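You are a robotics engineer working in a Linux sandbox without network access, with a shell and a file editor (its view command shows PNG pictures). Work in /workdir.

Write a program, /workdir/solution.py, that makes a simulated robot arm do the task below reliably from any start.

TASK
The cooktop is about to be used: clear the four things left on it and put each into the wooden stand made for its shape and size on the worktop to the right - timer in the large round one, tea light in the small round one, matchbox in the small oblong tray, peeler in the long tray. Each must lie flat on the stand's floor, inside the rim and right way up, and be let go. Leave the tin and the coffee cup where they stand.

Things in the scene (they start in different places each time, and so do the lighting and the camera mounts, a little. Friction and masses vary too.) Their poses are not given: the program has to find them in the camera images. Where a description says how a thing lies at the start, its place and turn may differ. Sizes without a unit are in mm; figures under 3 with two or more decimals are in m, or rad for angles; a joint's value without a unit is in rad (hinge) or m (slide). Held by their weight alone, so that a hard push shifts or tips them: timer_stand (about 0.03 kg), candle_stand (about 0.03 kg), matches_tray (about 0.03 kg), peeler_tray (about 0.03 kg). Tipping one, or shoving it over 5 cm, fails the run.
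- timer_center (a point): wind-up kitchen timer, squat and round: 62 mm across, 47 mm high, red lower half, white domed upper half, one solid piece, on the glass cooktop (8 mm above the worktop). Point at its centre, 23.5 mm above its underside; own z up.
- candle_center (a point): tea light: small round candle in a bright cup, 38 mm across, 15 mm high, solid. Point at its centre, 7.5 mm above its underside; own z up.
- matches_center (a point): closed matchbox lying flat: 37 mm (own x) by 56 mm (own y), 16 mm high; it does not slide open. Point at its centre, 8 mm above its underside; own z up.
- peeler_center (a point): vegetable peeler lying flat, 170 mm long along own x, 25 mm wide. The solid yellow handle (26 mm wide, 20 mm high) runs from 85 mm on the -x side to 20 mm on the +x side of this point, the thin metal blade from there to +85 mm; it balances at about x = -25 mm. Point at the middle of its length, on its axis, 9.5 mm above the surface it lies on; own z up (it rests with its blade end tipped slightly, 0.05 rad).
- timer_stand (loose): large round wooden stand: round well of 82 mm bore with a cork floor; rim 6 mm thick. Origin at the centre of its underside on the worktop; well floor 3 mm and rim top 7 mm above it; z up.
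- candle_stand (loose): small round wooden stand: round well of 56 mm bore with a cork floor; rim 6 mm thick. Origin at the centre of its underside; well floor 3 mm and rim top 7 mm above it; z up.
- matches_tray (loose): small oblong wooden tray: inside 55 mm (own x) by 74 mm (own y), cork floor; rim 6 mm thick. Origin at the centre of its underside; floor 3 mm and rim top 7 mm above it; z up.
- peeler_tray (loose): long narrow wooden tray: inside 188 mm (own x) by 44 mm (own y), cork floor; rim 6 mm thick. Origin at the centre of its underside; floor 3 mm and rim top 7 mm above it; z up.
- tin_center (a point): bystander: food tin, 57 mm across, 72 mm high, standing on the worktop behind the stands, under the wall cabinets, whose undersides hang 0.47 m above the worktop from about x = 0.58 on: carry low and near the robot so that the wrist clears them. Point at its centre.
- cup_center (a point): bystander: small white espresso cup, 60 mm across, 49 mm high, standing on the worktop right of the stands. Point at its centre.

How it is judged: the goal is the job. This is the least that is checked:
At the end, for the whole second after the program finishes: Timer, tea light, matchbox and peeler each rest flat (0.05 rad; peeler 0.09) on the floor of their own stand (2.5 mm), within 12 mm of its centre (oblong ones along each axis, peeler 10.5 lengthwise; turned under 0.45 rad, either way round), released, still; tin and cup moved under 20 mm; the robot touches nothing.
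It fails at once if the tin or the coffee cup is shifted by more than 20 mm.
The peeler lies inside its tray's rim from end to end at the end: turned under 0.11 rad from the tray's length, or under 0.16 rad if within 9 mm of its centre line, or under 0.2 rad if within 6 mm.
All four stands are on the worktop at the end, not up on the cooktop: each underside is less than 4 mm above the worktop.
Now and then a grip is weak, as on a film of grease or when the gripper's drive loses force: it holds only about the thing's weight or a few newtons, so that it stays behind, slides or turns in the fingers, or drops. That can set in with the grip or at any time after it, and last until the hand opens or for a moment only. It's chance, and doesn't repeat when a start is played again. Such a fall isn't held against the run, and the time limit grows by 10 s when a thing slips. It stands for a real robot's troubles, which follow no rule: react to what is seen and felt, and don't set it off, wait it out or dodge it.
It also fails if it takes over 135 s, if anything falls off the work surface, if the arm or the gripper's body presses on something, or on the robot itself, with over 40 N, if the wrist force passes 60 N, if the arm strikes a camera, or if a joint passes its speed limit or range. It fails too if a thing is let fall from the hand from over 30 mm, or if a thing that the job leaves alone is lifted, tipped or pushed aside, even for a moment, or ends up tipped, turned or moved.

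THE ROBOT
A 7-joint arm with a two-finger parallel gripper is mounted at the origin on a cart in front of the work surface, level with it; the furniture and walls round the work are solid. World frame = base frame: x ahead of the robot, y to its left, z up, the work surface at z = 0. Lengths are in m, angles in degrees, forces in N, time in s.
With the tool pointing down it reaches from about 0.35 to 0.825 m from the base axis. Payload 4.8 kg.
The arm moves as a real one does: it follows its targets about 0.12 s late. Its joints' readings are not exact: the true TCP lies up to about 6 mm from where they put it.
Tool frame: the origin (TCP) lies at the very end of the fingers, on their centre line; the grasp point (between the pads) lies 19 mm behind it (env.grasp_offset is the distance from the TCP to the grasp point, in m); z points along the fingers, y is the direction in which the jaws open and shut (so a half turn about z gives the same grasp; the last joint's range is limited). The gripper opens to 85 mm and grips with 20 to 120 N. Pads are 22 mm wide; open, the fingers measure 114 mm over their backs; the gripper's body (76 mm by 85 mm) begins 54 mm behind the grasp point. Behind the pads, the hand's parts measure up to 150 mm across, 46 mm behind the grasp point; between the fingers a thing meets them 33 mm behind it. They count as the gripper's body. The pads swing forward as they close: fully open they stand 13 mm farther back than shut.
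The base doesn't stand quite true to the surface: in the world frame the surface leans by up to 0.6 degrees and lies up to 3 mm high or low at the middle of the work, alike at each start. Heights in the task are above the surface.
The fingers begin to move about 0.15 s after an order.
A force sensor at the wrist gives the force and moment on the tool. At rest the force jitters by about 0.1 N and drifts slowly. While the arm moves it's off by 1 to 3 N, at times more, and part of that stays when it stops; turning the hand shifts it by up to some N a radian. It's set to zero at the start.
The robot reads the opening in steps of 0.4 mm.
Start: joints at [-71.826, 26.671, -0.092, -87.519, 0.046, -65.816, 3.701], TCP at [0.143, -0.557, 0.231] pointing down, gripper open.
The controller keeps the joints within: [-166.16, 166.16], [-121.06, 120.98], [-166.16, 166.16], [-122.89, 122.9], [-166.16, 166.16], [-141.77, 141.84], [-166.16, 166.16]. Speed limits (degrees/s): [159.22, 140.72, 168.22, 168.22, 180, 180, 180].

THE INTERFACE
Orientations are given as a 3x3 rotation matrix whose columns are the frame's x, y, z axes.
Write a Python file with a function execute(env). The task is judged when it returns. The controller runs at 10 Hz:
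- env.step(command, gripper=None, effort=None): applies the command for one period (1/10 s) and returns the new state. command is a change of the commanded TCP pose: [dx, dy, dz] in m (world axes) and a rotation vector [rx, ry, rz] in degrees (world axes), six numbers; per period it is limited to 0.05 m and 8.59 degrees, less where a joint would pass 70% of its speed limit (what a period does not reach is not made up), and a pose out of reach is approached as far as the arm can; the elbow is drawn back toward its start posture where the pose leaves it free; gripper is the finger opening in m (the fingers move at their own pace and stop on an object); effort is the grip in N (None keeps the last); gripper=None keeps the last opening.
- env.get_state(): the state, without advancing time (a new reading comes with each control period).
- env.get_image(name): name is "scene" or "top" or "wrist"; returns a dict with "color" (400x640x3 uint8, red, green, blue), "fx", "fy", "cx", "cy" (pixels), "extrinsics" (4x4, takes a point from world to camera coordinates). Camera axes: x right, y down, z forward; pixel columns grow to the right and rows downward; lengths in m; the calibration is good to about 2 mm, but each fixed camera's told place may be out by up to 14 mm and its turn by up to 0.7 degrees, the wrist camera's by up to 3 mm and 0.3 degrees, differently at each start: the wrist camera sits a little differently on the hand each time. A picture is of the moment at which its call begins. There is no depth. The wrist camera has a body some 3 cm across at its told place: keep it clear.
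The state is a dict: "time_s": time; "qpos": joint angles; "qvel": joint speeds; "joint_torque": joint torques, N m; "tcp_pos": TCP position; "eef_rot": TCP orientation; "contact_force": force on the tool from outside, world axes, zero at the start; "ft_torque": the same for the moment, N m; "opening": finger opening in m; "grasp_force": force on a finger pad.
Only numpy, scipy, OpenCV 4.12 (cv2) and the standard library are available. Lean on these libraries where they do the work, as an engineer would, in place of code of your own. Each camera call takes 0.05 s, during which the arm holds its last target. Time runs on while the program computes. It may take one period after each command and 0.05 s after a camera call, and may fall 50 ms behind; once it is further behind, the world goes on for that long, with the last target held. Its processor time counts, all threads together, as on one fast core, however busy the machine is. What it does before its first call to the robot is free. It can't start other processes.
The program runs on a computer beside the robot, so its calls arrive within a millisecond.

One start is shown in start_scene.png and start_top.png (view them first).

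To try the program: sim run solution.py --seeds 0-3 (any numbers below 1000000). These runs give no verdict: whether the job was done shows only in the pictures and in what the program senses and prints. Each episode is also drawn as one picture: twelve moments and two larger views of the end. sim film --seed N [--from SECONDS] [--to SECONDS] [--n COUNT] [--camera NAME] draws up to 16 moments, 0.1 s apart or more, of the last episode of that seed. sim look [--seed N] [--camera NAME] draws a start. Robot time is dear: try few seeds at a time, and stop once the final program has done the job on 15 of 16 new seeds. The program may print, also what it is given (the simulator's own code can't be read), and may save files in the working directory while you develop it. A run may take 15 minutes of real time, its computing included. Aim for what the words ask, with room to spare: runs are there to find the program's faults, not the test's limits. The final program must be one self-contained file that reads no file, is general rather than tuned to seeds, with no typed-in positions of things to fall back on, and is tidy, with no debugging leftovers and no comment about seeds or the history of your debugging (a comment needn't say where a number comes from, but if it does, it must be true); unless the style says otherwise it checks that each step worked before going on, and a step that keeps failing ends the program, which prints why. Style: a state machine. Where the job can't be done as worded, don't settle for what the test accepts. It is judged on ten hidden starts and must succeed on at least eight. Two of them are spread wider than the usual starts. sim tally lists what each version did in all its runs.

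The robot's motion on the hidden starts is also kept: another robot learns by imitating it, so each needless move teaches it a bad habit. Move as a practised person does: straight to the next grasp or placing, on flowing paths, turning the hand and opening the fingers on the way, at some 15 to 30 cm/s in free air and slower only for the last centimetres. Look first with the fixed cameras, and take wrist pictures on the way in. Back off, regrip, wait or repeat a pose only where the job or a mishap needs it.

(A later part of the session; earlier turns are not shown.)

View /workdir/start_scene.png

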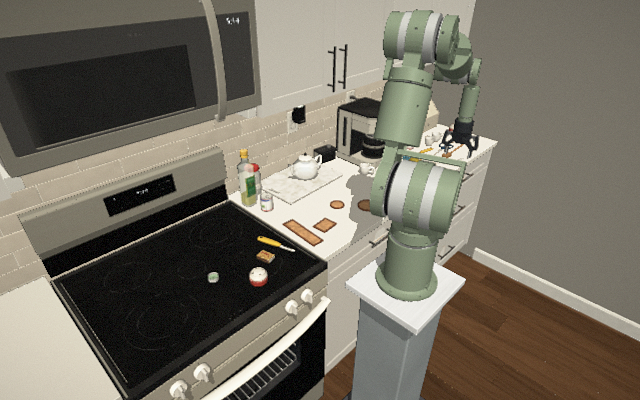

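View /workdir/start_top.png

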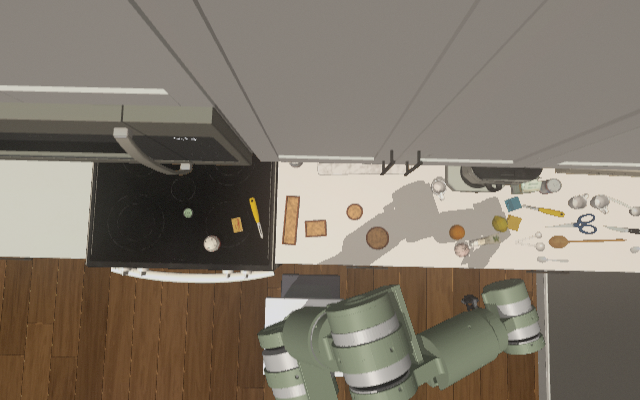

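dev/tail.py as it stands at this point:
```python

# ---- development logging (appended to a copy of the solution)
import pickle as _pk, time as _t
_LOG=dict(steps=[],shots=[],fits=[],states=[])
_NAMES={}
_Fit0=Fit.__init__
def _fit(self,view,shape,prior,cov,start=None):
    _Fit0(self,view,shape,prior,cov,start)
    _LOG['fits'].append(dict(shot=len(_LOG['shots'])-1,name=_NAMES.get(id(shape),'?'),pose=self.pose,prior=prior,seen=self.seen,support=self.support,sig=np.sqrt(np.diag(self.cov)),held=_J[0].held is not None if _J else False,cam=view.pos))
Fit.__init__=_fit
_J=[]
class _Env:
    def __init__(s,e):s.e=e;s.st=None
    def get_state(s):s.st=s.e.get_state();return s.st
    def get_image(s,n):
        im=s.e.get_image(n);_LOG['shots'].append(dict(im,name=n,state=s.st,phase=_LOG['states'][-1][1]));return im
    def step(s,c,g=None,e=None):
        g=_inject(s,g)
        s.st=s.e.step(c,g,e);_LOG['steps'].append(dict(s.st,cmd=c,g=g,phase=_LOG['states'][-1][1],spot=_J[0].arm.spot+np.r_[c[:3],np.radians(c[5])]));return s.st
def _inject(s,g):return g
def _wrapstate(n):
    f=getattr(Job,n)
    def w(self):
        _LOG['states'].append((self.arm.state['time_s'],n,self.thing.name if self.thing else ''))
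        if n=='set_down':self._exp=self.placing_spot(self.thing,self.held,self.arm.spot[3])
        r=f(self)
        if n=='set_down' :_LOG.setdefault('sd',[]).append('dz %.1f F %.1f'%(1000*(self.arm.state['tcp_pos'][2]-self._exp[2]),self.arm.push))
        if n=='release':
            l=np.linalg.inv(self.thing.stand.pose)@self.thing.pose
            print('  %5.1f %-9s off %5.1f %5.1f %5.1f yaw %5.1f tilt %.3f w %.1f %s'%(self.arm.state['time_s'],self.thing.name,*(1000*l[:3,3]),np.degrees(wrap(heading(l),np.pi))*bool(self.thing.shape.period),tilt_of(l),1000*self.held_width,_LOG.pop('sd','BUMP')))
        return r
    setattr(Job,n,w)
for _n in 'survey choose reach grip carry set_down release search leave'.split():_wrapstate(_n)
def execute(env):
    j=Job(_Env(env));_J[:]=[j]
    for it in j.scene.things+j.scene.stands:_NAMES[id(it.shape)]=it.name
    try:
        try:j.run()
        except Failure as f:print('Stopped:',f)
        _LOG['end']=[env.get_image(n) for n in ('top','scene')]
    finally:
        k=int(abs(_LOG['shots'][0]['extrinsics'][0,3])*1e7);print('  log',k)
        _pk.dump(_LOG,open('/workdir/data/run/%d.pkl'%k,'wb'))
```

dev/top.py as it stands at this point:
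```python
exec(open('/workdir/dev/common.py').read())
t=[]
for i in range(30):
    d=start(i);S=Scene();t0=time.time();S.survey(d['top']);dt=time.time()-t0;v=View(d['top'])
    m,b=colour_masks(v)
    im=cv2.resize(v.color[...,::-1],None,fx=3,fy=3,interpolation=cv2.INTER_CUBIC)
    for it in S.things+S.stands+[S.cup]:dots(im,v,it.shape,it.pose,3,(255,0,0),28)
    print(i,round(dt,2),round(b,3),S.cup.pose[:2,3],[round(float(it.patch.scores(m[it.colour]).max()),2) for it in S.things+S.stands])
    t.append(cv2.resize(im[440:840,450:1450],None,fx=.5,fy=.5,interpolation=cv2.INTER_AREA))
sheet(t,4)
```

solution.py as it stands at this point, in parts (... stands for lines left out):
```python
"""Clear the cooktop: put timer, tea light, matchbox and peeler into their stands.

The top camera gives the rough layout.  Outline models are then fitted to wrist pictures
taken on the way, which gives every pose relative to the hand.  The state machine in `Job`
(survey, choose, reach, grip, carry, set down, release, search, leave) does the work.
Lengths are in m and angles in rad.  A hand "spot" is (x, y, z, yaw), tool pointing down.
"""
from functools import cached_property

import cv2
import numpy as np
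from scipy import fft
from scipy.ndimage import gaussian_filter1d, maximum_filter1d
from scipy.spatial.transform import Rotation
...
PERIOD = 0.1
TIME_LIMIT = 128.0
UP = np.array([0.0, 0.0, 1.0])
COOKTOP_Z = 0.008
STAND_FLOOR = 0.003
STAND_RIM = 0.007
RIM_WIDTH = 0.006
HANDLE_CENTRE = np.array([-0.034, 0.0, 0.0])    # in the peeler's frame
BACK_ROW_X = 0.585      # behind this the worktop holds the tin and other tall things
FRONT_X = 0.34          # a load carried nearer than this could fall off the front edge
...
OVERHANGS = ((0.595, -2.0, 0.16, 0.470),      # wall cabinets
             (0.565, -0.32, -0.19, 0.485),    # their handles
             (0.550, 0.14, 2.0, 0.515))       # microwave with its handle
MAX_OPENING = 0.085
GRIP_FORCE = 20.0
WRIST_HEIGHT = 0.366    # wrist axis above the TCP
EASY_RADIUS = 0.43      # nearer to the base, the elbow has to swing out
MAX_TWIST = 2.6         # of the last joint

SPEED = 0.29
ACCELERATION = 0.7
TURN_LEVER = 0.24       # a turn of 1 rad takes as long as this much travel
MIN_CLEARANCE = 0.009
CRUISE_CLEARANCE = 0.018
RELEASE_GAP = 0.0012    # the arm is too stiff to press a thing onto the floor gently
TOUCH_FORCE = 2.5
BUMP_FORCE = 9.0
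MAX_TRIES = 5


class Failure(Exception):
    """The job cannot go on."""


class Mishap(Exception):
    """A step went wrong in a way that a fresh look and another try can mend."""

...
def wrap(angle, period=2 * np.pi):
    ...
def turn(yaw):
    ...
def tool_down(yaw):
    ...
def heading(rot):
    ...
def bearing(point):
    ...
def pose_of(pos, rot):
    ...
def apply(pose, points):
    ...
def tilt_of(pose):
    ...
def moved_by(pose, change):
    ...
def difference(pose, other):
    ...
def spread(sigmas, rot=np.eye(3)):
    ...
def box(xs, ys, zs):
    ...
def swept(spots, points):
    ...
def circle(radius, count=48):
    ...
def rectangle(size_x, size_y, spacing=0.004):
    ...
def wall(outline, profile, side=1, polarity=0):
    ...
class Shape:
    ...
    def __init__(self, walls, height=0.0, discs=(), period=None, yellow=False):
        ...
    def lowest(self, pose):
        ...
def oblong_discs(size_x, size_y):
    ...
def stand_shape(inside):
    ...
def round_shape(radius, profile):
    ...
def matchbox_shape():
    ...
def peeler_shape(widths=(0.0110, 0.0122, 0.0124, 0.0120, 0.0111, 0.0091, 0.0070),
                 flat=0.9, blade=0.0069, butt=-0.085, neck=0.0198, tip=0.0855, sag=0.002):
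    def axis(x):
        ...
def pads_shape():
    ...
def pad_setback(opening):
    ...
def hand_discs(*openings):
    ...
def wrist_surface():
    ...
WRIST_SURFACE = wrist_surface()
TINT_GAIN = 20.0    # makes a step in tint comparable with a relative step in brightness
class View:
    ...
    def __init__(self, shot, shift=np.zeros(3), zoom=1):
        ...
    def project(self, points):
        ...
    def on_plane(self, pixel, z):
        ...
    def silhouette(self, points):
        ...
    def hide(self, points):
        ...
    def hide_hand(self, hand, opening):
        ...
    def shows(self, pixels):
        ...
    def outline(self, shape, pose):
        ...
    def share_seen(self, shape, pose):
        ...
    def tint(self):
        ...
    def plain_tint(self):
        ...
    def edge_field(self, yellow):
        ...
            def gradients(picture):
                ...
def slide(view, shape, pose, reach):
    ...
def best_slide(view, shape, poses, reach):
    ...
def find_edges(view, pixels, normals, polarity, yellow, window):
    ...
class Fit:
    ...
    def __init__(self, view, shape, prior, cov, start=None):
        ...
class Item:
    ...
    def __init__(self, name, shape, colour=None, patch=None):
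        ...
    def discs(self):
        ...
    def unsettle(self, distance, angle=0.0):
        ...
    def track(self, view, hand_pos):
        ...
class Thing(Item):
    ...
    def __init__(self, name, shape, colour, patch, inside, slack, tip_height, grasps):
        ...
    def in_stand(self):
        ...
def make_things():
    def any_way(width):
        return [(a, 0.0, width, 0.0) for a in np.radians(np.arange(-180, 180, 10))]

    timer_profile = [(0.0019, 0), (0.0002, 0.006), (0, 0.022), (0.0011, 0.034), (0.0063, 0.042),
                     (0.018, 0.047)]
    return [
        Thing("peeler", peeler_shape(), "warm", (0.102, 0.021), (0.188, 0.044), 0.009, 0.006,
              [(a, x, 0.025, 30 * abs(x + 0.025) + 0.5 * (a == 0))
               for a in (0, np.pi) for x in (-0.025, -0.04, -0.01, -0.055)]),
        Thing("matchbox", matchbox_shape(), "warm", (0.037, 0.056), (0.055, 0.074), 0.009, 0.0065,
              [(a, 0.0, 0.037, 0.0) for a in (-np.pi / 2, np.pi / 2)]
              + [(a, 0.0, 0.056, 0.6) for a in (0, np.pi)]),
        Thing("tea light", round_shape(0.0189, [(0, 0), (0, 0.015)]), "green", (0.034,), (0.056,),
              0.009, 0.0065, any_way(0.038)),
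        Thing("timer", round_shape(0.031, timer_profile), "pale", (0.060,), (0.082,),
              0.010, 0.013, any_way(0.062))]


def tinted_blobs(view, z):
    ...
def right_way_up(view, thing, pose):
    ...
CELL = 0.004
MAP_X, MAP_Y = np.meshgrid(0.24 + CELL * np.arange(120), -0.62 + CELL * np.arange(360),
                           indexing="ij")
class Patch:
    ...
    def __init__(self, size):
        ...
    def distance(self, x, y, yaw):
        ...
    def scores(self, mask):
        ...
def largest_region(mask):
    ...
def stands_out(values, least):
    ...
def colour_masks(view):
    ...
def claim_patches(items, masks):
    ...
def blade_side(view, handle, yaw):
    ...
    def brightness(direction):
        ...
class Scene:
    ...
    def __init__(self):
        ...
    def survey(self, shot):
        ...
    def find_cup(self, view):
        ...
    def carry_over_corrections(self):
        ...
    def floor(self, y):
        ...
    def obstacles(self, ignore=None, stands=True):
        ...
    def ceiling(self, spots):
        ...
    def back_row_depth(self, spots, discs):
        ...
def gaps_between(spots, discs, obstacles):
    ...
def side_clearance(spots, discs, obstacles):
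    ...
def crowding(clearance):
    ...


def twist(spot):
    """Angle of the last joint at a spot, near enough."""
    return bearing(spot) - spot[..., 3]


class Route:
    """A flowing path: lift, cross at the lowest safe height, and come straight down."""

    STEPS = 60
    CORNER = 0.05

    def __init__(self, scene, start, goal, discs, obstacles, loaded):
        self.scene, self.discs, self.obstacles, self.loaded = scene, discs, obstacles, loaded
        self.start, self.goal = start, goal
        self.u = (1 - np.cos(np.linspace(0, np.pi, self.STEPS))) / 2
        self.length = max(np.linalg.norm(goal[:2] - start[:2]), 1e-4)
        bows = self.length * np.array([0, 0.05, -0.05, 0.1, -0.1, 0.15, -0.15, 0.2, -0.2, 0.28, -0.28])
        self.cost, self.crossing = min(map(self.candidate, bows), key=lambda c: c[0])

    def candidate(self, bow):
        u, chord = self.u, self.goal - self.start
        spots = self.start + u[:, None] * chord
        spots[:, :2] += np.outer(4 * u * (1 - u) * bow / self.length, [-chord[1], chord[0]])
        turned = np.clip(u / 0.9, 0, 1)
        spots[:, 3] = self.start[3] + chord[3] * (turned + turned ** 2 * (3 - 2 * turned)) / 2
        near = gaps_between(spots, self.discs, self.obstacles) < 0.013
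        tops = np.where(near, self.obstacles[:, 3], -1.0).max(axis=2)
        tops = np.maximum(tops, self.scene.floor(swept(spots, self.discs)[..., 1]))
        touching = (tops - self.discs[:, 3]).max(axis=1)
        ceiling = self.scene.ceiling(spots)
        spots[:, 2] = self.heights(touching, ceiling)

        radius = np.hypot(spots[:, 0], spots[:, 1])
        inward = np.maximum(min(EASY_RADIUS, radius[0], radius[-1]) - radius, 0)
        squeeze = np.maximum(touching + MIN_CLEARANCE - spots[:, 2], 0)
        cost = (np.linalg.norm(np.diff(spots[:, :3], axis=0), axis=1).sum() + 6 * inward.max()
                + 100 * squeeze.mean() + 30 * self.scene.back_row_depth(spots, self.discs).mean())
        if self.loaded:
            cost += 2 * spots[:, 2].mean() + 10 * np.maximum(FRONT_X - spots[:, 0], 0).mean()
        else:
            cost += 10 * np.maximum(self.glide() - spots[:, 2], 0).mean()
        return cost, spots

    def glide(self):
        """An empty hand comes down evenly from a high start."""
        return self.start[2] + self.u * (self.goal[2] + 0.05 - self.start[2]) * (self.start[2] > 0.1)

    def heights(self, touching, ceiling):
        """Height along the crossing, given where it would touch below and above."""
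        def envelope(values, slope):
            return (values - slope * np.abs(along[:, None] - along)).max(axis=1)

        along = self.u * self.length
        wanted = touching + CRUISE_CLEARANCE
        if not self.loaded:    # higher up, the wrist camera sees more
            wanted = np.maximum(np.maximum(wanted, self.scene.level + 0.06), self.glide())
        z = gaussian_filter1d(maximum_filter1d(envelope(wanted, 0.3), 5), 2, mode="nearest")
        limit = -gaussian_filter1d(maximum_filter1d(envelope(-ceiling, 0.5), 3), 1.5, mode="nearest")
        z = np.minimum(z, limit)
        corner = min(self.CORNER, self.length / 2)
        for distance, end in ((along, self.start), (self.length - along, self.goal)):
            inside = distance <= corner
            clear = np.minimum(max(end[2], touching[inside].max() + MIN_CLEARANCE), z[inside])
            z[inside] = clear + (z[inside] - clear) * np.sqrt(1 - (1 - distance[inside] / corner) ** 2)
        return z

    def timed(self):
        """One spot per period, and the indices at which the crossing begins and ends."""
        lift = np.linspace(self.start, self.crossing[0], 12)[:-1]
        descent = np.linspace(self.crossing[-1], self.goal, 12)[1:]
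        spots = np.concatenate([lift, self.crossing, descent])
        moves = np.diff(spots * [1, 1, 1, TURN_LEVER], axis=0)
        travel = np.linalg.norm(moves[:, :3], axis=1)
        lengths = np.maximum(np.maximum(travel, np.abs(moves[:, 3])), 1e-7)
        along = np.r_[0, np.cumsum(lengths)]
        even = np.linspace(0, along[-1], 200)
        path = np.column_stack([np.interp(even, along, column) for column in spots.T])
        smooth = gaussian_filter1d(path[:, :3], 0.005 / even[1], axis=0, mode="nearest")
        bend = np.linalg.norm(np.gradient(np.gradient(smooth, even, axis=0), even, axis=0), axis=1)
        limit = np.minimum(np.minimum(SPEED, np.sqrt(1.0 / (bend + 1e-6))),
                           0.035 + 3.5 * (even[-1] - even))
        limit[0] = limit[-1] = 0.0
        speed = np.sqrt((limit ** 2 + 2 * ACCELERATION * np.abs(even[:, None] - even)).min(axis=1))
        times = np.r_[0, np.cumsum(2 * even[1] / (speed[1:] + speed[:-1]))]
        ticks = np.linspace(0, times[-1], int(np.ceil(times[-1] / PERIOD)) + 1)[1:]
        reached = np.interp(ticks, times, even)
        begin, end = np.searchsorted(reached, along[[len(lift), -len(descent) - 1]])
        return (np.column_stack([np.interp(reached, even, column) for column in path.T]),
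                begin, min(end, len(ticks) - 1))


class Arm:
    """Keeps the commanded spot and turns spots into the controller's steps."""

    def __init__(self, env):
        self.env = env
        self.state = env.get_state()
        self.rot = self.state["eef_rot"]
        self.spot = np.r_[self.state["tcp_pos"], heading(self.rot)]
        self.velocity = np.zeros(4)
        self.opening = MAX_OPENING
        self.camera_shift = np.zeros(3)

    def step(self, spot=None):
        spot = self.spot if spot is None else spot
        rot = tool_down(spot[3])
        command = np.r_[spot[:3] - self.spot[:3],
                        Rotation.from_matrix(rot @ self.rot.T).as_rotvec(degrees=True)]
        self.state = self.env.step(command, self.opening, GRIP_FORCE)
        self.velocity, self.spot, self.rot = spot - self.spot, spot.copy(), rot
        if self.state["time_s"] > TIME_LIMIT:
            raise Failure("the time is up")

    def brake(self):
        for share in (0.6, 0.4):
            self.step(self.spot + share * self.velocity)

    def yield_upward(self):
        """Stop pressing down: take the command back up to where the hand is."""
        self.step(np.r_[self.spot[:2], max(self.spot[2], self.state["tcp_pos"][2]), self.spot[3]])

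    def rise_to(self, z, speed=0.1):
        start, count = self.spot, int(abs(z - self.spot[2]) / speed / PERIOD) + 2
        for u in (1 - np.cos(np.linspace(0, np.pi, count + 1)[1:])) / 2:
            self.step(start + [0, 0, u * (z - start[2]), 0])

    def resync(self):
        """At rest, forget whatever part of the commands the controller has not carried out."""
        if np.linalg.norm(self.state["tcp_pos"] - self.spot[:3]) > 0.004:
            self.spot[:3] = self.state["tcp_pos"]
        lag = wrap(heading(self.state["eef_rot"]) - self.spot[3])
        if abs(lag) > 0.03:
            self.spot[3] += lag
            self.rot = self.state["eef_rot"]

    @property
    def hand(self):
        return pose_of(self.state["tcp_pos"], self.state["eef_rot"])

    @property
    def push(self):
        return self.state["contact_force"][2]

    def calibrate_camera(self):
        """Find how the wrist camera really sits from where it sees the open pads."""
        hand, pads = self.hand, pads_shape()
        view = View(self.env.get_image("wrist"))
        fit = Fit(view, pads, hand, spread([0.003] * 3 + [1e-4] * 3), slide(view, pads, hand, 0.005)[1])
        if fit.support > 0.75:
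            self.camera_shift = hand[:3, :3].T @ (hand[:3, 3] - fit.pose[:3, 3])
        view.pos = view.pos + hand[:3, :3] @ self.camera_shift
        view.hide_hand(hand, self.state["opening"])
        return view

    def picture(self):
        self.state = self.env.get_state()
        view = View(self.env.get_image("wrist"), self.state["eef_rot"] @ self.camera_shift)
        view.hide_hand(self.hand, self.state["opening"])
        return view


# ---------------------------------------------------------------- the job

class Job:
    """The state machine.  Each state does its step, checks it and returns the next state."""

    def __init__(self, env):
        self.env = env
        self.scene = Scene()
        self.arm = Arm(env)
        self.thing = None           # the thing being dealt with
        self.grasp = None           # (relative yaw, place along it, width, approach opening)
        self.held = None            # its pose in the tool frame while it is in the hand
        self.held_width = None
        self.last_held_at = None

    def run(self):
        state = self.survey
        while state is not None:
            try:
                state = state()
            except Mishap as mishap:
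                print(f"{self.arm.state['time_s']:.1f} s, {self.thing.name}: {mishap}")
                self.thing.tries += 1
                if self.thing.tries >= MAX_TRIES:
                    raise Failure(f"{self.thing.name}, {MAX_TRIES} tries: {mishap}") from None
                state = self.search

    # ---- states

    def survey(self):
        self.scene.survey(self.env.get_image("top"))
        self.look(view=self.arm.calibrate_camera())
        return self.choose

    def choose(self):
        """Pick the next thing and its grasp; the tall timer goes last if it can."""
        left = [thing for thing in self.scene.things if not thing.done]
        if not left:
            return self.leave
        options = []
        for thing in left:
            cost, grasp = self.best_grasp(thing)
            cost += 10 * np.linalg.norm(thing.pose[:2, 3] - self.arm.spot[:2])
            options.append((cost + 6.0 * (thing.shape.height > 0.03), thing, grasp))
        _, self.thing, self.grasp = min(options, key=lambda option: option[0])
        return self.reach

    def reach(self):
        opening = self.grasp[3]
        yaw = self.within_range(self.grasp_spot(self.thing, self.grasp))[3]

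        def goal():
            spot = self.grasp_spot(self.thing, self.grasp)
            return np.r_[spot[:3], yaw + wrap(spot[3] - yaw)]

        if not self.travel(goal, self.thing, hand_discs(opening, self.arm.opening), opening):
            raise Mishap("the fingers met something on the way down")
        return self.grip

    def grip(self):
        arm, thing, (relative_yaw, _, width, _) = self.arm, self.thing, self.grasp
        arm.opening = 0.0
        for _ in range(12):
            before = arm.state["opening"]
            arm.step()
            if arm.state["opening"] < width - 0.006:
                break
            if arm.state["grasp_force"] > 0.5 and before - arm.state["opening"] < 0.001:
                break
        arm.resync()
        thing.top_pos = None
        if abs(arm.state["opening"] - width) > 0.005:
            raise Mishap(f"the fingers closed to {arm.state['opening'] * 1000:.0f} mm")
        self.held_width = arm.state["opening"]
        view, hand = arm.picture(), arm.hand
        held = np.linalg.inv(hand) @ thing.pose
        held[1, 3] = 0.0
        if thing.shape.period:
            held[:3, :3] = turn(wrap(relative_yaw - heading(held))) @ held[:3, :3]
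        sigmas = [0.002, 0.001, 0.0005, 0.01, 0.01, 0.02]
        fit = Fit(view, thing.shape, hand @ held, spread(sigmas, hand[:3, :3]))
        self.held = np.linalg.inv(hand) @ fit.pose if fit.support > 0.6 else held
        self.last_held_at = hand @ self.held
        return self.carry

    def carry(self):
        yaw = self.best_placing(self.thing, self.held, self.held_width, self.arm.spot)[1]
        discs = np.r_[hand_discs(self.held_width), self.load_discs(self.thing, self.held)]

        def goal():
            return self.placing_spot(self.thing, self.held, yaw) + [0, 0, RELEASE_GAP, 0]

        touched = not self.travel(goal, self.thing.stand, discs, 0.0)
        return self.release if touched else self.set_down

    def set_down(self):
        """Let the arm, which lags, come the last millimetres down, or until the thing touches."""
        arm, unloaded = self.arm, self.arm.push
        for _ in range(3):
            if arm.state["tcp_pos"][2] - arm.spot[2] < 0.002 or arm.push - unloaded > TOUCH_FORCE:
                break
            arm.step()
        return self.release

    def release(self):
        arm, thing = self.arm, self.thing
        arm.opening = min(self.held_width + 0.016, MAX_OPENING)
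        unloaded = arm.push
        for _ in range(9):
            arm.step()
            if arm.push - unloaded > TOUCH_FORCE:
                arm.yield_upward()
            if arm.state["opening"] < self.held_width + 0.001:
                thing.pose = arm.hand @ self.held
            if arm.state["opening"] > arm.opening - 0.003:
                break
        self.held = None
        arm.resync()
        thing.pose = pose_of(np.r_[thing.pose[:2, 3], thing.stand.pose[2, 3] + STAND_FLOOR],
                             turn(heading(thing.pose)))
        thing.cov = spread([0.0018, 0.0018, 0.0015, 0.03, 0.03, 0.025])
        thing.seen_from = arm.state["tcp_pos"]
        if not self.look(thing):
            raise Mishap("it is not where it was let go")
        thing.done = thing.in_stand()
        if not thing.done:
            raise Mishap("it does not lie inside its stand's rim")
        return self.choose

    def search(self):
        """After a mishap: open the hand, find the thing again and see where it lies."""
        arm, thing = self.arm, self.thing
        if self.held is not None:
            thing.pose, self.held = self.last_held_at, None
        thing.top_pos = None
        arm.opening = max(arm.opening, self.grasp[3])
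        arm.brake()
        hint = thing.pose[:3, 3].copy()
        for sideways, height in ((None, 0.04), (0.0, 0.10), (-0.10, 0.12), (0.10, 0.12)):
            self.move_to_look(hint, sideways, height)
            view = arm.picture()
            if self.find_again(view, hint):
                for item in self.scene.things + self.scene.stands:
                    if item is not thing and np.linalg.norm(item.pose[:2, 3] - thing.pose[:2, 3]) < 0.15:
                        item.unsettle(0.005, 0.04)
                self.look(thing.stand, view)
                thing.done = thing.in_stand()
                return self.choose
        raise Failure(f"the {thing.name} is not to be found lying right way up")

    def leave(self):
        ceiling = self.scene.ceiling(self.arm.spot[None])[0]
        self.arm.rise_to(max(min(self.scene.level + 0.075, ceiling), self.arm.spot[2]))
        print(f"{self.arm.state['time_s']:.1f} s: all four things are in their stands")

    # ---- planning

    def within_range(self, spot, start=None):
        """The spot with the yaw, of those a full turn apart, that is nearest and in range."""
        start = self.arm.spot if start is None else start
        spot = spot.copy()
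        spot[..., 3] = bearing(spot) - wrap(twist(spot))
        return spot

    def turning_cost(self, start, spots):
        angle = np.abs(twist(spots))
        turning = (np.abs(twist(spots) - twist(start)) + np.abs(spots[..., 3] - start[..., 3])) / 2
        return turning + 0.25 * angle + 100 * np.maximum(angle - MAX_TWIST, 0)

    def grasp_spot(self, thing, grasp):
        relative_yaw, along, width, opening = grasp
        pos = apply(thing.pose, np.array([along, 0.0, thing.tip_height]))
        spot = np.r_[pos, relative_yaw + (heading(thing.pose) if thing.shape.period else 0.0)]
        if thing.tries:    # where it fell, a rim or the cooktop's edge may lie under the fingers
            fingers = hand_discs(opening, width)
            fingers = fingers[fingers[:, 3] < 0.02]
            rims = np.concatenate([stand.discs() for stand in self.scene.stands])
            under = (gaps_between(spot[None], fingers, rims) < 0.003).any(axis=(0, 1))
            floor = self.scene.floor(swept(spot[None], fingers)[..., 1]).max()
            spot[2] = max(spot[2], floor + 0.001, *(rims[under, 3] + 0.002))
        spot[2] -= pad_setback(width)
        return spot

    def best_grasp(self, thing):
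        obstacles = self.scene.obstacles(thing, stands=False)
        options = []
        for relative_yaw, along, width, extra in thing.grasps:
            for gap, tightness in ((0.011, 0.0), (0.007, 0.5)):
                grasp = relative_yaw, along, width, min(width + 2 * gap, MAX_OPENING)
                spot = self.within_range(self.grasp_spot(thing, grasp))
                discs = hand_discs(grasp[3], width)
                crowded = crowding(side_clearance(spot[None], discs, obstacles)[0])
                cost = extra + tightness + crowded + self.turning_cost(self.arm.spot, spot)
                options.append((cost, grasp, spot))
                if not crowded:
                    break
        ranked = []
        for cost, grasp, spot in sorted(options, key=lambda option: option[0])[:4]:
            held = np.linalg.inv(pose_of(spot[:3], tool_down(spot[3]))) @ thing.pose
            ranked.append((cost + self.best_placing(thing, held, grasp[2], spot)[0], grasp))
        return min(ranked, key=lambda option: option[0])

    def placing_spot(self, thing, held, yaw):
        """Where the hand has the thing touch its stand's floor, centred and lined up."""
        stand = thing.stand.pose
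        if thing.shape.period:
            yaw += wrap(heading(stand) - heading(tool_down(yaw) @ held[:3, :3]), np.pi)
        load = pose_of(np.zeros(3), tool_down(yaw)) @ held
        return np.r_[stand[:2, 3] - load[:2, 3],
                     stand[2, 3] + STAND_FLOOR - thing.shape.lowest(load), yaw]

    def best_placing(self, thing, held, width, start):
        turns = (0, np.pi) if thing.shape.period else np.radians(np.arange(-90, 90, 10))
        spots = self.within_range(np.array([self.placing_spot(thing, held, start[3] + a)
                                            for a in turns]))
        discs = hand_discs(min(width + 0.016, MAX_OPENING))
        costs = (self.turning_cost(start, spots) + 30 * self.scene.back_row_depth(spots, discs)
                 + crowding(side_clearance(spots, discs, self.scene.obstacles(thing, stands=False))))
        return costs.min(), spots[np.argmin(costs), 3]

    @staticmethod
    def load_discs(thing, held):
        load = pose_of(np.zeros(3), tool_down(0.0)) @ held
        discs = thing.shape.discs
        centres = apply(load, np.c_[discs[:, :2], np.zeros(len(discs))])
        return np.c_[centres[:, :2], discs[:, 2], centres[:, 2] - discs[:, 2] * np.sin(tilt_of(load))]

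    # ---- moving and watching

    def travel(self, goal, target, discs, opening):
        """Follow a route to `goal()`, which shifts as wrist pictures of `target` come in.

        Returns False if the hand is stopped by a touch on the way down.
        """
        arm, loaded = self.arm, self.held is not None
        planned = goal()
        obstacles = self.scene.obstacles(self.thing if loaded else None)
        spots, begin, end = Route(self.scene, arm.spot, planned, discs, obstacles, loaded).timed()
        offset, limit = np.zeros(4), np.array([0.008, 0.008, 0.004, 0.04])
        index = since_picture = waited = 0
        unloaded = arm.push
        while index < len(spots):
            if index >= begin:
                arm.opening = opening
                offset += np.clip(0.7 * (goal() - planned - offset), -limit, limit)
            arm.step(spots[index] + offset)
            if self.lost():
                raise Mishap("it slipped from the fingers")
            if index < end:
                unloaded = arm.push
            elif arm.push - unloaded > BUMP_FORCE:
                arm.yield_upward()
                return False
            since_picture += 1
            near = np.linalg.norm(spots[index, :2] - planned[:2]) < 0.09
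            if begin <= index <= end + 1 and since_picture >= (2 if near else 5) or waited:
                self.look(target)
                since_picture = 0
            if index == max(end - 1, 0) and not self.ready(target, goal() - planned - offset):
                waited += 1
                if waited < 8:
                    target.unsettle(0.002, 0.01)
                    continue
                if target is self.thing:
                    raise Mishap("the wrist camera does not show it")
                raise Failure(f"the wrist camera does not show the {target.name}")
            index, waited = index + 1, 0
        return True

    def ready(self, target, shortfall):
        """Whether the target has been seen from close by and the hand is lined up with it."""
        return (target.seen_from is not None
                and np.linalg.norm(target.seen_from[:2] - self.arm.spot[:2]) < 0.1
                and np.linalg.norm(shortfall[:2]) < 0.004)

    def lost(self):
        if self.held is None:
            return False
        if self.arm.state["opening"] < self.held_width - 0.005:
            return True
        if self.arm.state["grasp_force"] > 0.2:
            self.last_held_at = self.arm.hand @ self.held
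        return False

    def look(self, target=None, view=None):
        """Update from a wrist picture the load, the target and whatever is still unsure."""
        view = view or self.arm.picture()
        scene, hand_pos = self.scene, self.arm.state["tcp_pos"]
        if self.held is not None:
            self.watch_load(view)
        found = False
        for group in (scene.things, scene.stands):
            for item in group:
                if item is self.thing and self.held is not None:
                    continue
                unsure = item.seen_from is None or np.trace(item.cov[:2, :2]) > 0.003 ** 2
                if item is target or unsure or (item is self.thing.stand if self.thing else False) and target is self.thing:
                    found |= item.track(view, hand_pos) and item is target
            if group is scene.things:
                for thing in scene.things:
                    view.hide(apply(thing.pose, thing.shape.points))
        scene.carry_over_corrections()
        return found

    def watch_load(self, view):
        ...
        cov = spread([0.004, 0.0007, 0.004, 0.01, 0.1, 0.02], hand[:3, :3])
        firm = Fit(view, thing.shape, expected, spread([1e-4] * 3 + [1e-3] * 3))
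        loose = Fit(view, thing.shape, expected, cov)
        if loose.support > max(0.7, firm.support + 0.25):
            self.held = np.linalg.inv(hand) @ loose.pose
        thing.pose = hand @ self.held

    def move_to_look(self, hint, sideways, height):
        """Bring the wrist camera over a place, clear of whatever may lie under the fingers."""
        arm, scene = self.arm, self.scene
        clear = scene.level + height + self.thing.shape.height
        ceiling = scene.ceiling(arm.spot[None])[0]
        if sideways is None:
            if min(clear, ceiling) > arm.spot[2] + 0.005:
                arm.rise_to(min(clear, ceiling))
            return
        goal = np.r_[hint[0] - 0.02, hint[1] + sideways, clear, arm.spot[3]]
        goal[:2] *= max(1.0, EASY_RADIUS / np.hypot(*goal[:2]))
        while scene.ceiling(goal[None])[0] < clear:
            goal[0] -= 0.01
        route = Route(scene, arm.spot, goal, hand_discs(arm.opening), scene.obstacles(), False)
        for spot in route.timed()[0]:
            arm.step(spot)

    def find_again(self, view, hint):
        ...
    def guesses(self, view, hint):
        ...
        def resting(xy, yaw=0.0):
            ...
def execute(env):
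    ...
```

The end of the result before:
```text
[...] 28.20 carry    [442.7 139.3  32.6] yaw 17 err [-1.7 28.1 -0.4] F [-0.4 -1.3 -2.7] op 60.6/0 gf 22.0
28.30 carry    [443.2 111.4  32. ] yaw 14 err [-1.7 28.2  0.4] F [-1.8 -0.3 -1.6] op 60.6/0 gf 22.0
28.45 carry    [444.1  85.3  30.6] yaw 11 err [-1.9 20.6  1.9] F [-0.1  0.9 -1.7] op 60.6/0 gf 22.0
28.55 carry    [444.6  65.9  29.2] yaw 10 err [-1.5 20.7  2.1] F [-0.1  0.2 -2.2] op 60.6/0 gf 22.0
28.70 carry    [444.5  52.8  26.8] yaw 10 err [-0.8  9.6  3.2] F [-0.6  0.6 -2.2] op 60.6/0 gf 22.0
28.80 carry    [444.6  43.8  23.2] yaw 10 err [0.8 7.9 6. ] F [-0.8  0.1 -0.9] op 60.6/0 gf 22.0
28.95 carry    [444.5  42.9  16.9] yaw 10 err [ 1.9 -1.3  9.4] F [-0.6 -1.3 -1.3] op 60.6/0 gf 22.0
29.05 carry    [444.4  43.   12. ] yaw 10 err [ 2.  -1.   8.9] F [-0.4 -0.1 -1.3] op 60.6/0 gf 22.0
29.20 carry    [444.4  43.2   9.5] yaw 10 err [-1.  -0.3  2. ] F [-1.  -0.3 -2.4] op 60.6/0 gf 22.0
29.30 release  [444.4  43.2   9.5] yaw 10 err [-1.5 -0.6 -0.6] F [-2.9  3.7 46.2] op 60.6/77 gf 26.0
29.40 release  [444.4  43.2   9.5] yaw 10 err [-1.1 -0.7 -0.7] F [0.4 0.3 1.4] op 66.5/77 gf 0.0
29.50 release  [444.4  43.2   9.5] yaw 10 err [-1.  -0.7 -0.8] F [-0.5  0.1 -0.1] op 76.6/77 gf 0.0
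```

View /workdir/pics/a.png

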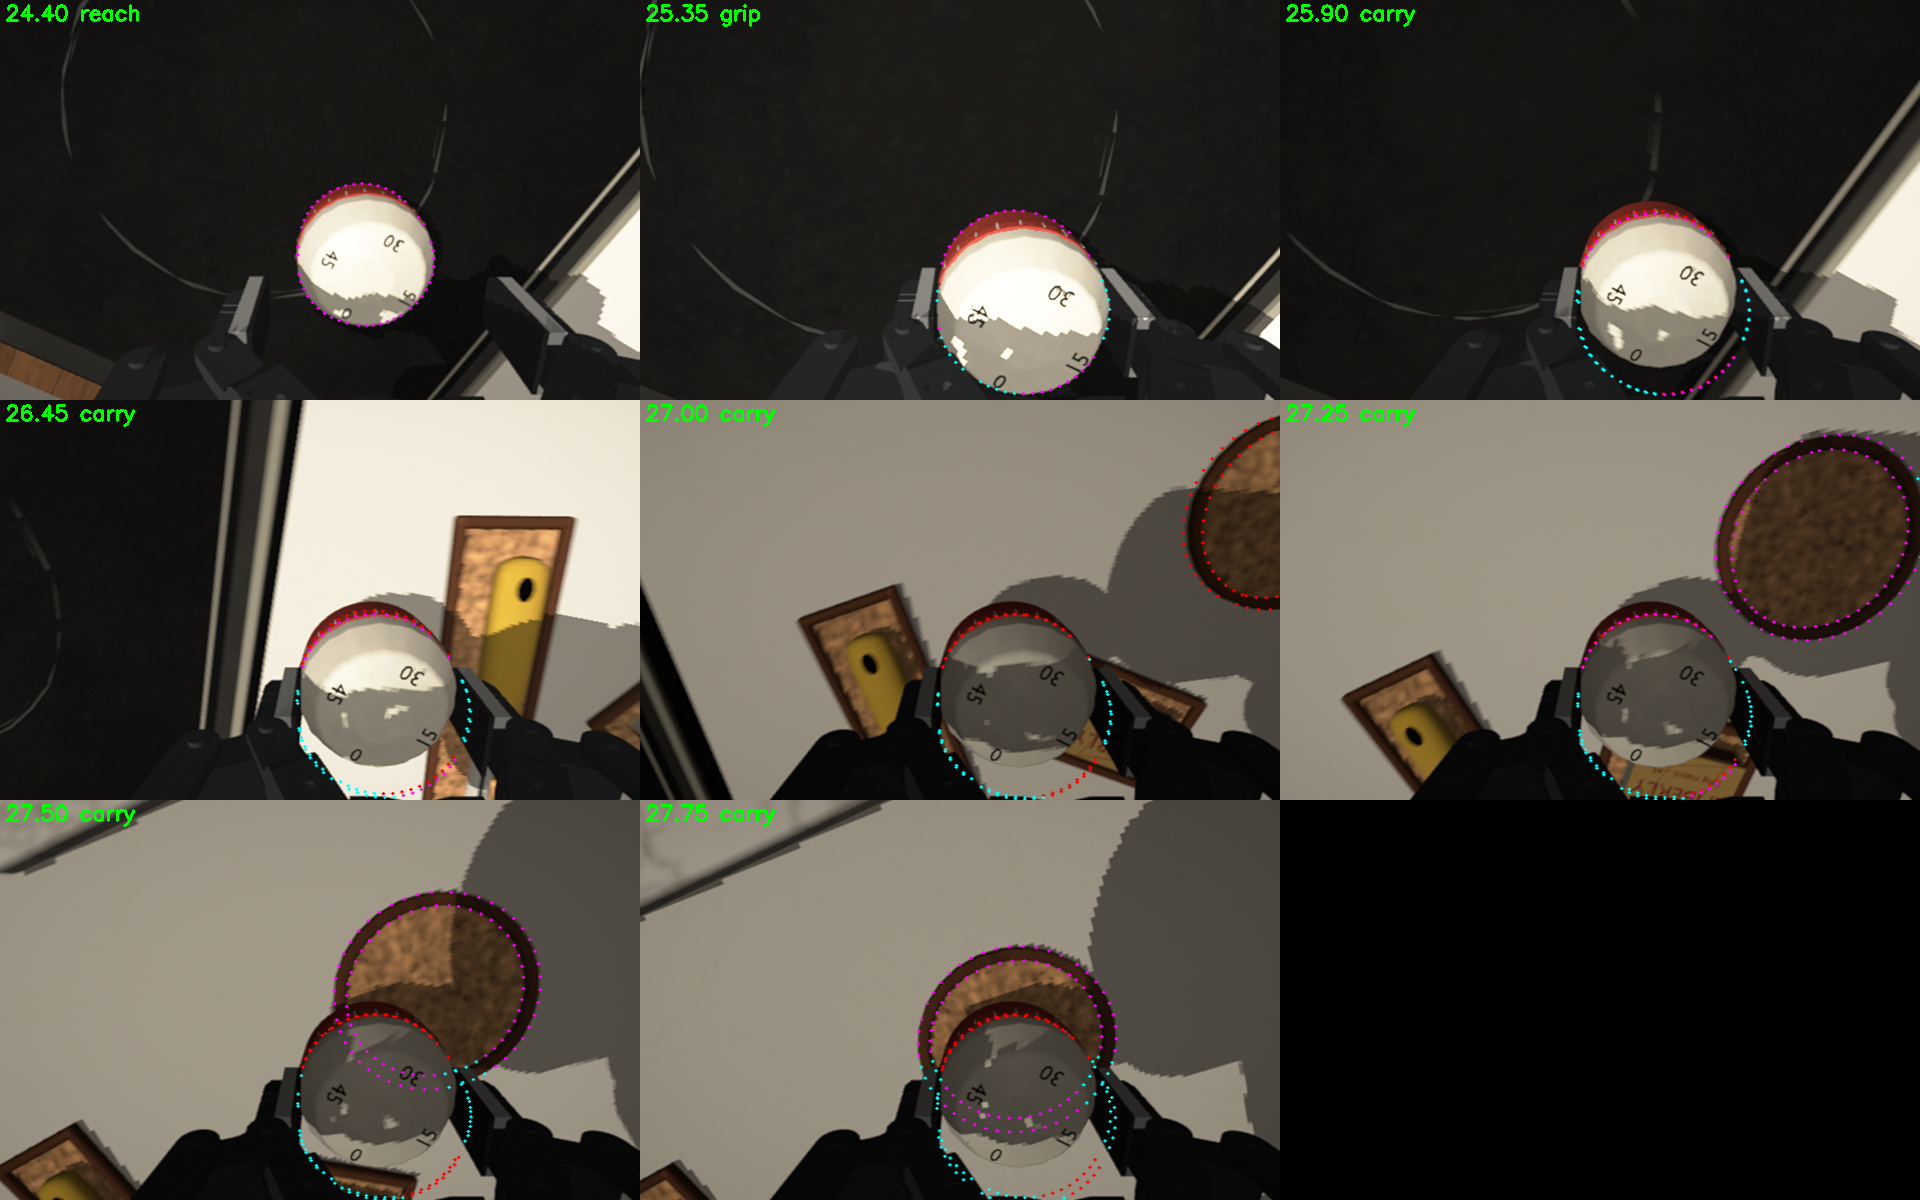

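```bash
cd /workdir; python3 - <<'E'
exec(open('/workdir/dev/ed.py').read())
rep("RELEASE_GAP = 0.0012 ","RELEASE_GAP = 0.003 ")
rep("TOUCH_FORCE = 2.5\nBUMP_FORCE = 9.0","TOUCH_FORCE = 6.0\nFIRM_GRIP = 8.0")
rep("0.009, 0.006,\n","0.009, 0.0045,\n")
rep("(0.055, 0.074), 0.009, 0.0065,","(0.055, 0.074), 0.009, 0.005,")
rep("0.009, 0.0065, any_way(0.038)","0.009, 0.005, any_way(0.038)")
rep("0.010, 0.013, any_way","0.010, 0.010, any_way")
rep("self.spot[:3]) > 0.004:","self.spot[:3]) > 0.012:")
rep("abs(lag) > 0.03","abs(lag) > 0.05")
rep('''    def yield_upward(self):
        """Stop pressing down: take the command back up to where the hand is."""
        self.step(np.r_[self.spot[:2], max(self.spot[2], self.state["tcp_pos"][2]), self.spot[3]])
''','''    def ease_off(self, rise=0.0003):
        """Stop pressing down: take the command up to just above where the hand is."""
        z = max(self.spot[2], self.state["tcp_pos"][2]) + rise
        self.step(np.r_[self.spot[:2], z, self.spot[3]])
''')
rep('''# ---------------------------------------------------------------- the job
''','''class Load:
    """A thing in the hand: its pose in the tool frame, followed by sight and by feel."""

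    def __init__(self, thing, grasp, arm):
        self.thing, self.arm = thing, arm
        self.width, self.squeeze = arm.state["opening"], arm.state["grasp_force"]
        view, hand = arm.picture(), arm.hand
        held = np.linalg.inv(hand) @ thing.pose
        held[1, 3] = 0.0    # the jaws centre it and line it up
        if thing.shape.period:
            held[:3, :3] = turn(wrap(grasp.yaw - heading(held))) @ held[:3, :3]
        sigmas = [0.002, 0.001, 0.0005, 0.01, 0.01, 0.02]
        fit = Fit(view, thing.shape, hand @ held, spread(sigmas, hand[:3, :3]))
        self.held = self.gripped = np.linalg.inv(hand) @ fit.pose if fit.support > 0.6 else held
        self.stirred = False    # the fingers have felt a change that no picture has explained
        self.doubt = 0.0        # it may hang this much lower than `held` says

    @property
    def play(self):
        """How far it could slide down from the first grip without falling."""
        return min(self.thing.shape.height - self.thing.tip_height, 0.024)

    def feel(self):
        """Check the fingers after a step; say whether they felt a change."""
        state = self.arm.state
        if state["opening"] < self.width - 0.005:
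            raise Mishap("it slipped from the fingers")
        if state["grasp_force"] > 0.3:
            self.thing.pose = self.arm.hand @ self.held
        changed = abs(state["grasp_force"] - self.squeeze) > 6.0
        self.squeeze = state["grasp_force"] if changed else self.squeeze
        self.stirred |= changed
        return changed

    def watch(self, view):
        """Find it again if it has slid or turned between the pads."""
        shape, hand = self.thing.shape, self.arm.hand
        same = Fit(view, shape, hand @ self.held, spread([1e-4] * 3 + [1e-3] * 3))
        best = same
        if same.support < 0.85:
            pivot = pose_of([0, 0, -pad_setback(self.width) - 0.003], np.eye(3))
            poses = [hand @ moved_by(pivot, np.r_[0, 0, sag, 0, pitch, 0])
                     @ np.linalg.inv(pivot) @ self.gripped
                     for sag in np.arange(0, self.play, 0.004)
                     for pitch in (0, 0.14, -0.14, 0.3, -0.3, 0.5, -0.5, 0.75, -0.75)]
            ranked = sorted((slide(view, shape, pose, 0.003) for pose in poses), key=lambda r: -r[0])
            cov = spread([0.003, 0.001, 0.003, 0.02, 0.08, 0.03], hand[:3, :3])
            best = max((Fit(view, shape, pose, cov) for pose in
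                        [hand @ self.held] + [pose for _, pose in ranked[:3]]),
                       key=lambda fit: fit.support)
        if best.support > max(0.8, same.support + 0.2):
            self.held, self.doubt, self.stirred = np.linalg.inv(hand) @ best.pose, 0.002, False
        elif same.support > 0.75:
            self.doubt, self.stirred = min(self.doubt, 0.002), False
        elif self.stirred or same.support < 0.4:
            self.doubt = max(self.play - (self.held[2, 3] - self.gripped[2, 3]), 0.002)
        self.thing.pose = hand @ self.held


# ---------------------------------------------------------------- the job
''')
rep("class Failure(",'''Grasp = namedtuple("Grasp", "yaw along width opening")


class Failure(''')
rep("from functools","from collections import namedtuple\nfrom functools")
between("        self.grasp = None  ","    def run(self)",'''        self.grasp = None
        self.load = None

''')
between("            except Mishap as mishap:","    # ---- states",'''            except Mishap as mishap:
                self.count_try(mishap)
                state = self.search

    def count_try(self, trouble):
        print(f"{self.arm.state['time_s']:.1f} s, {self.thing.name}: {trouble}")
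        self.thing.tries += 1
        if self.thing.tries >= MAX_TRIES:
            raise Failure(f"{MAX_TRIES} tries at the {self.thing.name} went wrong, the last: {trouble}")

''')
between("    def reach(self):","    def search(self):",'''    def reach(self):
        opening = self.grasp.opening
        yaw = within_range(self.grasp_spot(self.thing, self.grasp))[3]

        def goal():
            spot = self.grasp_spot(self.thing, self.grasp)
            return np.r_[spot[:3], yaw + wrap(spot[3] - yaw)]

        if not self.travel(goal, self.thing, hand_discs(opening, self.arm.opening), opening):
            raise Mishap("the fingers met something on the way down")
        return self.grip

    def grip(self):
        """Close, easing upward because the pads swing forward and would press the thing down."""
        arm, width = self.arm, self.grasp.width
        arm.opening = 0.0
        arm.step()
        for count in range(9):
            arm.ease_off(0.0004 if count < 4 else 0.0)
            if arm.state["grasp_force"] > FIRM_GRIP or arm.state["opening"] < width - 0.006:
                break
        self.thing.top_pos = None
        if abs(arm.state["opening"] - width) > 0.005:
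            raise Mishap(f"the fingers closed to {arm.state['opening'] * 1000:.0f} mm")
        if arm.state["grasp_force"] < FIRM_GRIP:
            return self.loosen
        self.load = Load(self.thing, self.grasp, arm)
        return self.carry

    def loosen(self):
        """The grip feels weak: open where the thing lies, to grip afresh."""
        self.count_try("the grip is weak")
        self.open_to(self.grasp.opening)
        self.arm.rise_to(self.grasp_spot(self.thing, self.grasp)[2], speed=0.02)
        return self.grip

    def carry(self):
        thing, load = self.thing, self.load
        yaw = self.best_placing(thing, load.held, load.width, self.arm.spot)[1]
        discs = np.r_[hand_discs(load.width), load_discs(thing.shape, load.held)]

        def goal():
            return placing_spot(thing, load.held, yaw) + [0, 0, RELEASE_GAP + load.doubt, 0]

        return self.set_down if self.travel(goal, thing.stand, discs, 0.0) else self.release

    def set_down(self):
        """Let the lagging arm arrive.  A thing that has slid or tipped is felt down further."""
        arm, load, unloaded = self.arm, self.load, self.arm.push
        underside = np.linalg.inv(load.held)[:3, 3] * [1, 1, 0]
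        level = (self.thing.stand.pose[2, 3] + STAND_FLOOR + RELEASE_GAP
                 + apply(load.held, underside)[2])
        creep = 0.0004 if load.doubt > 0.002 else 0.0015
        while arm.spot[2] > level + 0.006 and arm.push - unloaded < TOUCH_FORCE:
            arm.step(arm.spot - [0, 0, creep, 0])
            load.feel()
        for _ in range(2):
            if arm.state["tcp_pos"][2] - arm.spot[2] > 0.003 and arm.push - unloaded < TOUCH_FORCE:
                arm.step()
        if arm.push - unloaded >= TOUCH_FORCE:
            arm.ease_off()
        return self.release

    def release(self):
        arm, thing = self.arm, self.thing
        held, opening, self.load = self.load.held, release_opening(self.load.width), None
        self.open_to(opening)
        arm.resync()
        let_go = arm.hand @ held
        thing.pose = pose_of(np.r_[let_go[:2, 3], thing.stand.pose[2, 3] + STAND_FLOOR],
                             turn(heading(let_go)))
        thing.seen_from = arm.state["tcp_pos"]
        thing.cov = spread([0.0018, 0.0018, 0.0015, 0.03, 0.03, 0.025])
        view = arm.picture()
        if not thing.track(view, thing.seen_from):
            thing.unsettle(0.003, 0.03)
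            if not thing.track(view, thing.seen_from):
                raise Mishap("it is not where it was let go")
        self.look([thing.stand], view)
        thing.done = thing.in_stand()
        if not thing.done:
            raise Mishap("it does not lie inside its stand's rim")
        return self.choose

''')
rep('''        if self.held is not None:
            thing.pose, self.held = self.last_held_at, None
        thing.top_pos = None
        arm.opening = max(arm.opening, self.grasp[3])
''','''        self.load = thing.top_pos = None
        arm.opening = max(arm.opening, self.grasp.opening)
''')
rep("self.look(thing.stand, view)","self.look([thing.stand], view)")
rep("self.look(view=self.arm.calibrate_camera())","self.look([], self.arm.calibrate_camera())")
# planning helpers become plain functions
between("    def within_range(self","    def grasp_spot(","")
between("    def placing_spot(self","    def best_placing(","")
between("    @staticmethod\n    def load_discs","    # ---- moving and watching","")
s=s.replace("self.within_range(","within_range(").replace("self.turning_cost(","turning_cost(").replace("self.placing_spot(","placing_spot(")
rep("discs = hand_discs(min(width + 0.016, MAX_OPENING))","discs = hand_discs(release_opening(width))")
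rep("grasp = relative_yaw, along, width, min(width + 2 * gap, MAX_OPENING)","grasp = Grasp(relative_yaw, along, width, min(width + 2 * gap, MAX_OPENING))")
rep("hand_discs(grasp[3], width)","hand_discs(grasp.opening, width)")
rep("held, grasp[2], spot)","held, grasp.width, spot)")
rep("class Route:",'''def within_range(spot):
    """The spot with its yaw changed by whole turns to suit the last joint."""
    spot = spot.copy()
    spot[..., 3] = bearing(spot) - wrap(twist(spot))
    return spot


def turning_cost(start, spots):
    angle = np.abs(twist(spots))
    turning = (np.abs(twist(spots) - twist(start)) + np.abs(spots[..., 3] - start[..., 3])) / 2
    return turning + 0.25 * angle + 100 * np.maximum(angle - MAX_TWIST, 0)


def release_opening(width):
    return min(width + 0.016, MAX_OPENING)


def placing_spot(thing, held, yaw):
    """Where the hand has the thing touch its stand's floor, centred and lined up."""
    stand = thing.stand.pose
    if thing.shape.period:
        yaw += wrap(heading(stand) - heading(tool_down(yaw) @ held[:3, :3]), np.pi)
    hanging = pose_of(np.zeros(3), tool_down(yaw)) @ held
    centre = apply(hanging, thing.shape.height / 2 * UP)
    return np.r_[stand[:2, 3] - centre[:2],
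                 stand[2, 3] + STAND_FLOOR - thing.shape.lowest(hanging), yaw]


def load_discs(shape, held):
    """Discs like those of `hand_discs` for a thing in the hand."""
    hanging = pose_of(np.zeros(3), tool_down(0.0)) @ held
    radii = shape.discs[:, 2]
    centres = apply(hanging, shape.discs * [1, 1, 0])
    return np.c_[centres[:, :2], radii, centres[:, 2] - radii * np.sin(tilt_of(hanging))]


class Route:''')
between("        arm, loaded = self.arm, self.held","    def ready(",'''        arm, load, scene = self.arm, self.load, self.scene
        planned = goal()
        obstacles = scene.obstacles(ignore=load and load.thing)
        spots, begin, end = Route(scene, arm.spot, planned, discs, obstacles, bool(load)).timed()
        offset, limit = np.zeros(4), np.array([0.008, 0.008, 0.008, 0.04])
        index = since_picture = waited = 0
        unloaded = arm.push
        while index < len(spots):
            if index >= begin:
                arm.opening = opening
                offset += np.clip(0.7 * (goal() - planned - offset), -limit, limit)
            spot = spots[index] + offset
            if offset[2] > 0.004:
                spot[2] = min(spot[2], max(scene.ceiling(spot[None])[0], goal()[2], spots[index, 2]))
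            arm.step(spot)
            if index < end:
                unloaded = arm.push
            elif arm.push - unloaded > TOUCH_FORCE:
                arm.ease_off()
                return False
            stirred = bool(load) and load.feel() and index >= begin
            near = np.linalg.norm(spots[index, :2] - planned[:2]) < 0.09
            since_picture += 1
            due = begin <= index <= end + 1 and since_picture >= (2 if near else 5)
            if due or stirred or waited:
                self.look([target, self.thing.stand], arm.picture())
                since_picture = 0
            if index >= end - 1 and not self.ready(target, goal() - planned - offset):
                waited += 1
                if waited < 10:
                    target.unsettle(0.002, 0.01)
                    continue
                if load:
                    raise Failure(f"the wrist camera does not show the {target.name}")
                raise Mishap("the wrist camera does not show it")
            index, waited = index + 1, 0
        return True

''')
rep("and np.linalg.norm(shortfall[:2]) < 0.004)","and np.linalg.norm(shortfall[:2]) < 0.004 and shortfall[2] < 0.003)")
between("    def lost(self):","    def move_to_look",'''    def open_to(self, opening):
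        arm, unloaded = self.arm, self.arm.push
        arm.opening = opening
        for _ in range(10):
            if arm.push - unloaded > TOUCH_FORCE:
                arm.ease_off()
            else:
                arm.step()
            if arm.state["opening"] > opening - 0.003:
                return
        raise Mishap("the fingers do not open")

    def look(self, wanted, view):
        """Update from a wrist picture the load, the wanted items and whatever is still unsure."""
        scene, hand_pos = self.scene, self.arm.state["tcp_pos"]

        def track(items):
            for item in items:
                if item in wanted or item.seen_from is None or np.trace(item.cov[:2, :2]) > 0.003 ** 2:
                    item.track(view, hand_pos)

        if self.load:
            self.load.watch(view)
        track(thing for thing in scene.things if not (self.load and thing is self.thing))
        for thing in scene.things:
            view.hide(apply(thing.pose, thing.shape.points))
        track(scene.stands)
        scene.carry_over_corrections()

''')
save()
t=open('/workdir/dev/tail.py').read()
t=t.replace("held=_J[0].held is not None if _J else False","held=bool(_J[0].load)")
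t=t.replace("self._exp=self.placing_spot(self.thing,self.held,self.arm.spot[3])","self._exp=placing_spot(self.thing,self.load.held,self.arm.spot[3])\n        if n=='release':self.held_width=self.load.width;self._sl='slip %s doubt %.1f'%((1000*difference(self.load.held,self.load.gripped)).round(1),1000*self.load.doubt) if self.load.doubt else ''")
t=t.replace("_LOG.pop('sd','BUMP')))","_LOG.pop('sd','BUMP')),self._sl)")
t=t.replace("carry set_down","loosen carry set_down")
t=t.replace("print('  log',k)","print('  log',k,[(round(s['time_s'],1),s['phase'],int(np.linalg.norm(s['contact_force']))) for s in _LOG['steps'] if np.linalg.norm(s['contact_force'])>12])")
open('/workdir/dev/tail.py','w').write(t)
E
cp data/run/265815.pkl data/slip_timer.pkl
cat > dev/replay_load.py <<'E'
exec(open('/workdir/dev/common.py').read())
L=pickle.load(open('/workdir/data/slip_timer.pkl','rb'))
class A:pass
for th in make_things():
  ld=None
  for k,c in enumerate(L['shots']):
    fs=[f for f in L['fits'] if f['shot']==k and f['name']==th.name]
    if c['name']!='wrist' or not fs or c['phase'] not in('grip','carry'):continue
    a=A() if ld is None else ld.arm;a.state=c['state'];a.hand=pose_of(a.state['tcp_pos'],a.state['eef_rot']);v=View(c);v.pos=fs[0]['cam'];v.hide_hand(a.hand,a.state['opening']);a.picture=lambda:v
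    if c['phase']=='grip':th.pose=fs[0]['pose'];ld=Load(th,Grasp(heading(np.linalg.inv(a.hand)@th.pose),0,0,0),a);continue
    t0=time.time();ld.watch(v);print(th.name,a.state['time_s'],(difference(ld.held,ld.gripped)*1000).round(1),ld.doubt,int(1000*(time.time()-t0)))
E
python3 dev/replay_load.py
```

```text
peeler 5.4 [0. 0. 0. 0. 0. 0.] 0.0 7
peeler 5.65 [0. 0. 0. 0. 0. 0.] 0.0 128
peeler 5.9 [0. 0. 0. 0. 0. 0.] 0.0 6
peeler 6.15 [0. 0. 0. 0. 0. 0.] 0.0 6
matchbox 10.75 [0. 0. 0. 0. 0. 0.] 0.0 6
matchbox 11.3 [0. 0. 0. 0. 0. 0.] 0.0 6
matchbox 11.75 [0. 0. 0. 0. 0. 0.] 0.0 6
matchbox 12.0 [0. 0. 0. 0. 0. 0.] 0.0 6
matchbox 12.25 [0. 0. 0. 0. 0. 0.] 0.0 7
matchbox 12.4 [0. 0. 0. 0. 0. 0.] 0.0 7
matchbox 12.65 [0. 0. 0. 0. 0. 0.] 0.0 6
tea light 17.45 [0. 0. 0. 0. 0. 0.] 0.0 4
tea light 18.0 [0. 0. 0. 0. 0. 0.] 0.0 4
tea light 18.55 [ 0.2  0.2  3.7  3.9 82.6 -0.6] 0.002 62
tea light 19.1 [ 0.2  0.2  3.7  3.9 82.6 -0.6] 0.002 4
tea light 19.65 [ 0.2  0.2  3.7  3.9 82.6 -0.6] 0.002 4
tea light 20.0 [ 0.2  0.2  3.7  3.9 82.6 -0.6] 0.002 4
tea light 20.25 [ 0.2  0.2  3.7  3.9 82.6 -0.6] 0.002 5
tea light 20.5 [ 0.2  0.2  3.7  3.9 82.6 -0.6] 0.002 4
tea light 20.75 [ 0.2  0.2  3.7  3.9 82.6 -0.6] 0.002 4
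timer 25.9 [ 0.2  0.  13.6  6.4 20.7 -0.2] 0.002 104
timer 26.45 [ 0.2  0.  13.6  6.4 20.7 -0.2] 0.002 4
timer 27.0 [ 0.2  0.  13.6  6.4 20.7 -0.2] 0.002 4
timer 27.25 [ 0.2  0.  13.6  6.4 20.7 -0.2] 0.002 4
timer 27.5 [ 0.2  0.  13.6  6.4 20.7 -0.2] 0.002 4
timer 27.75 [ 0.2  0.  13.6  6.4 20.7 -0.2] 0.002 103
```

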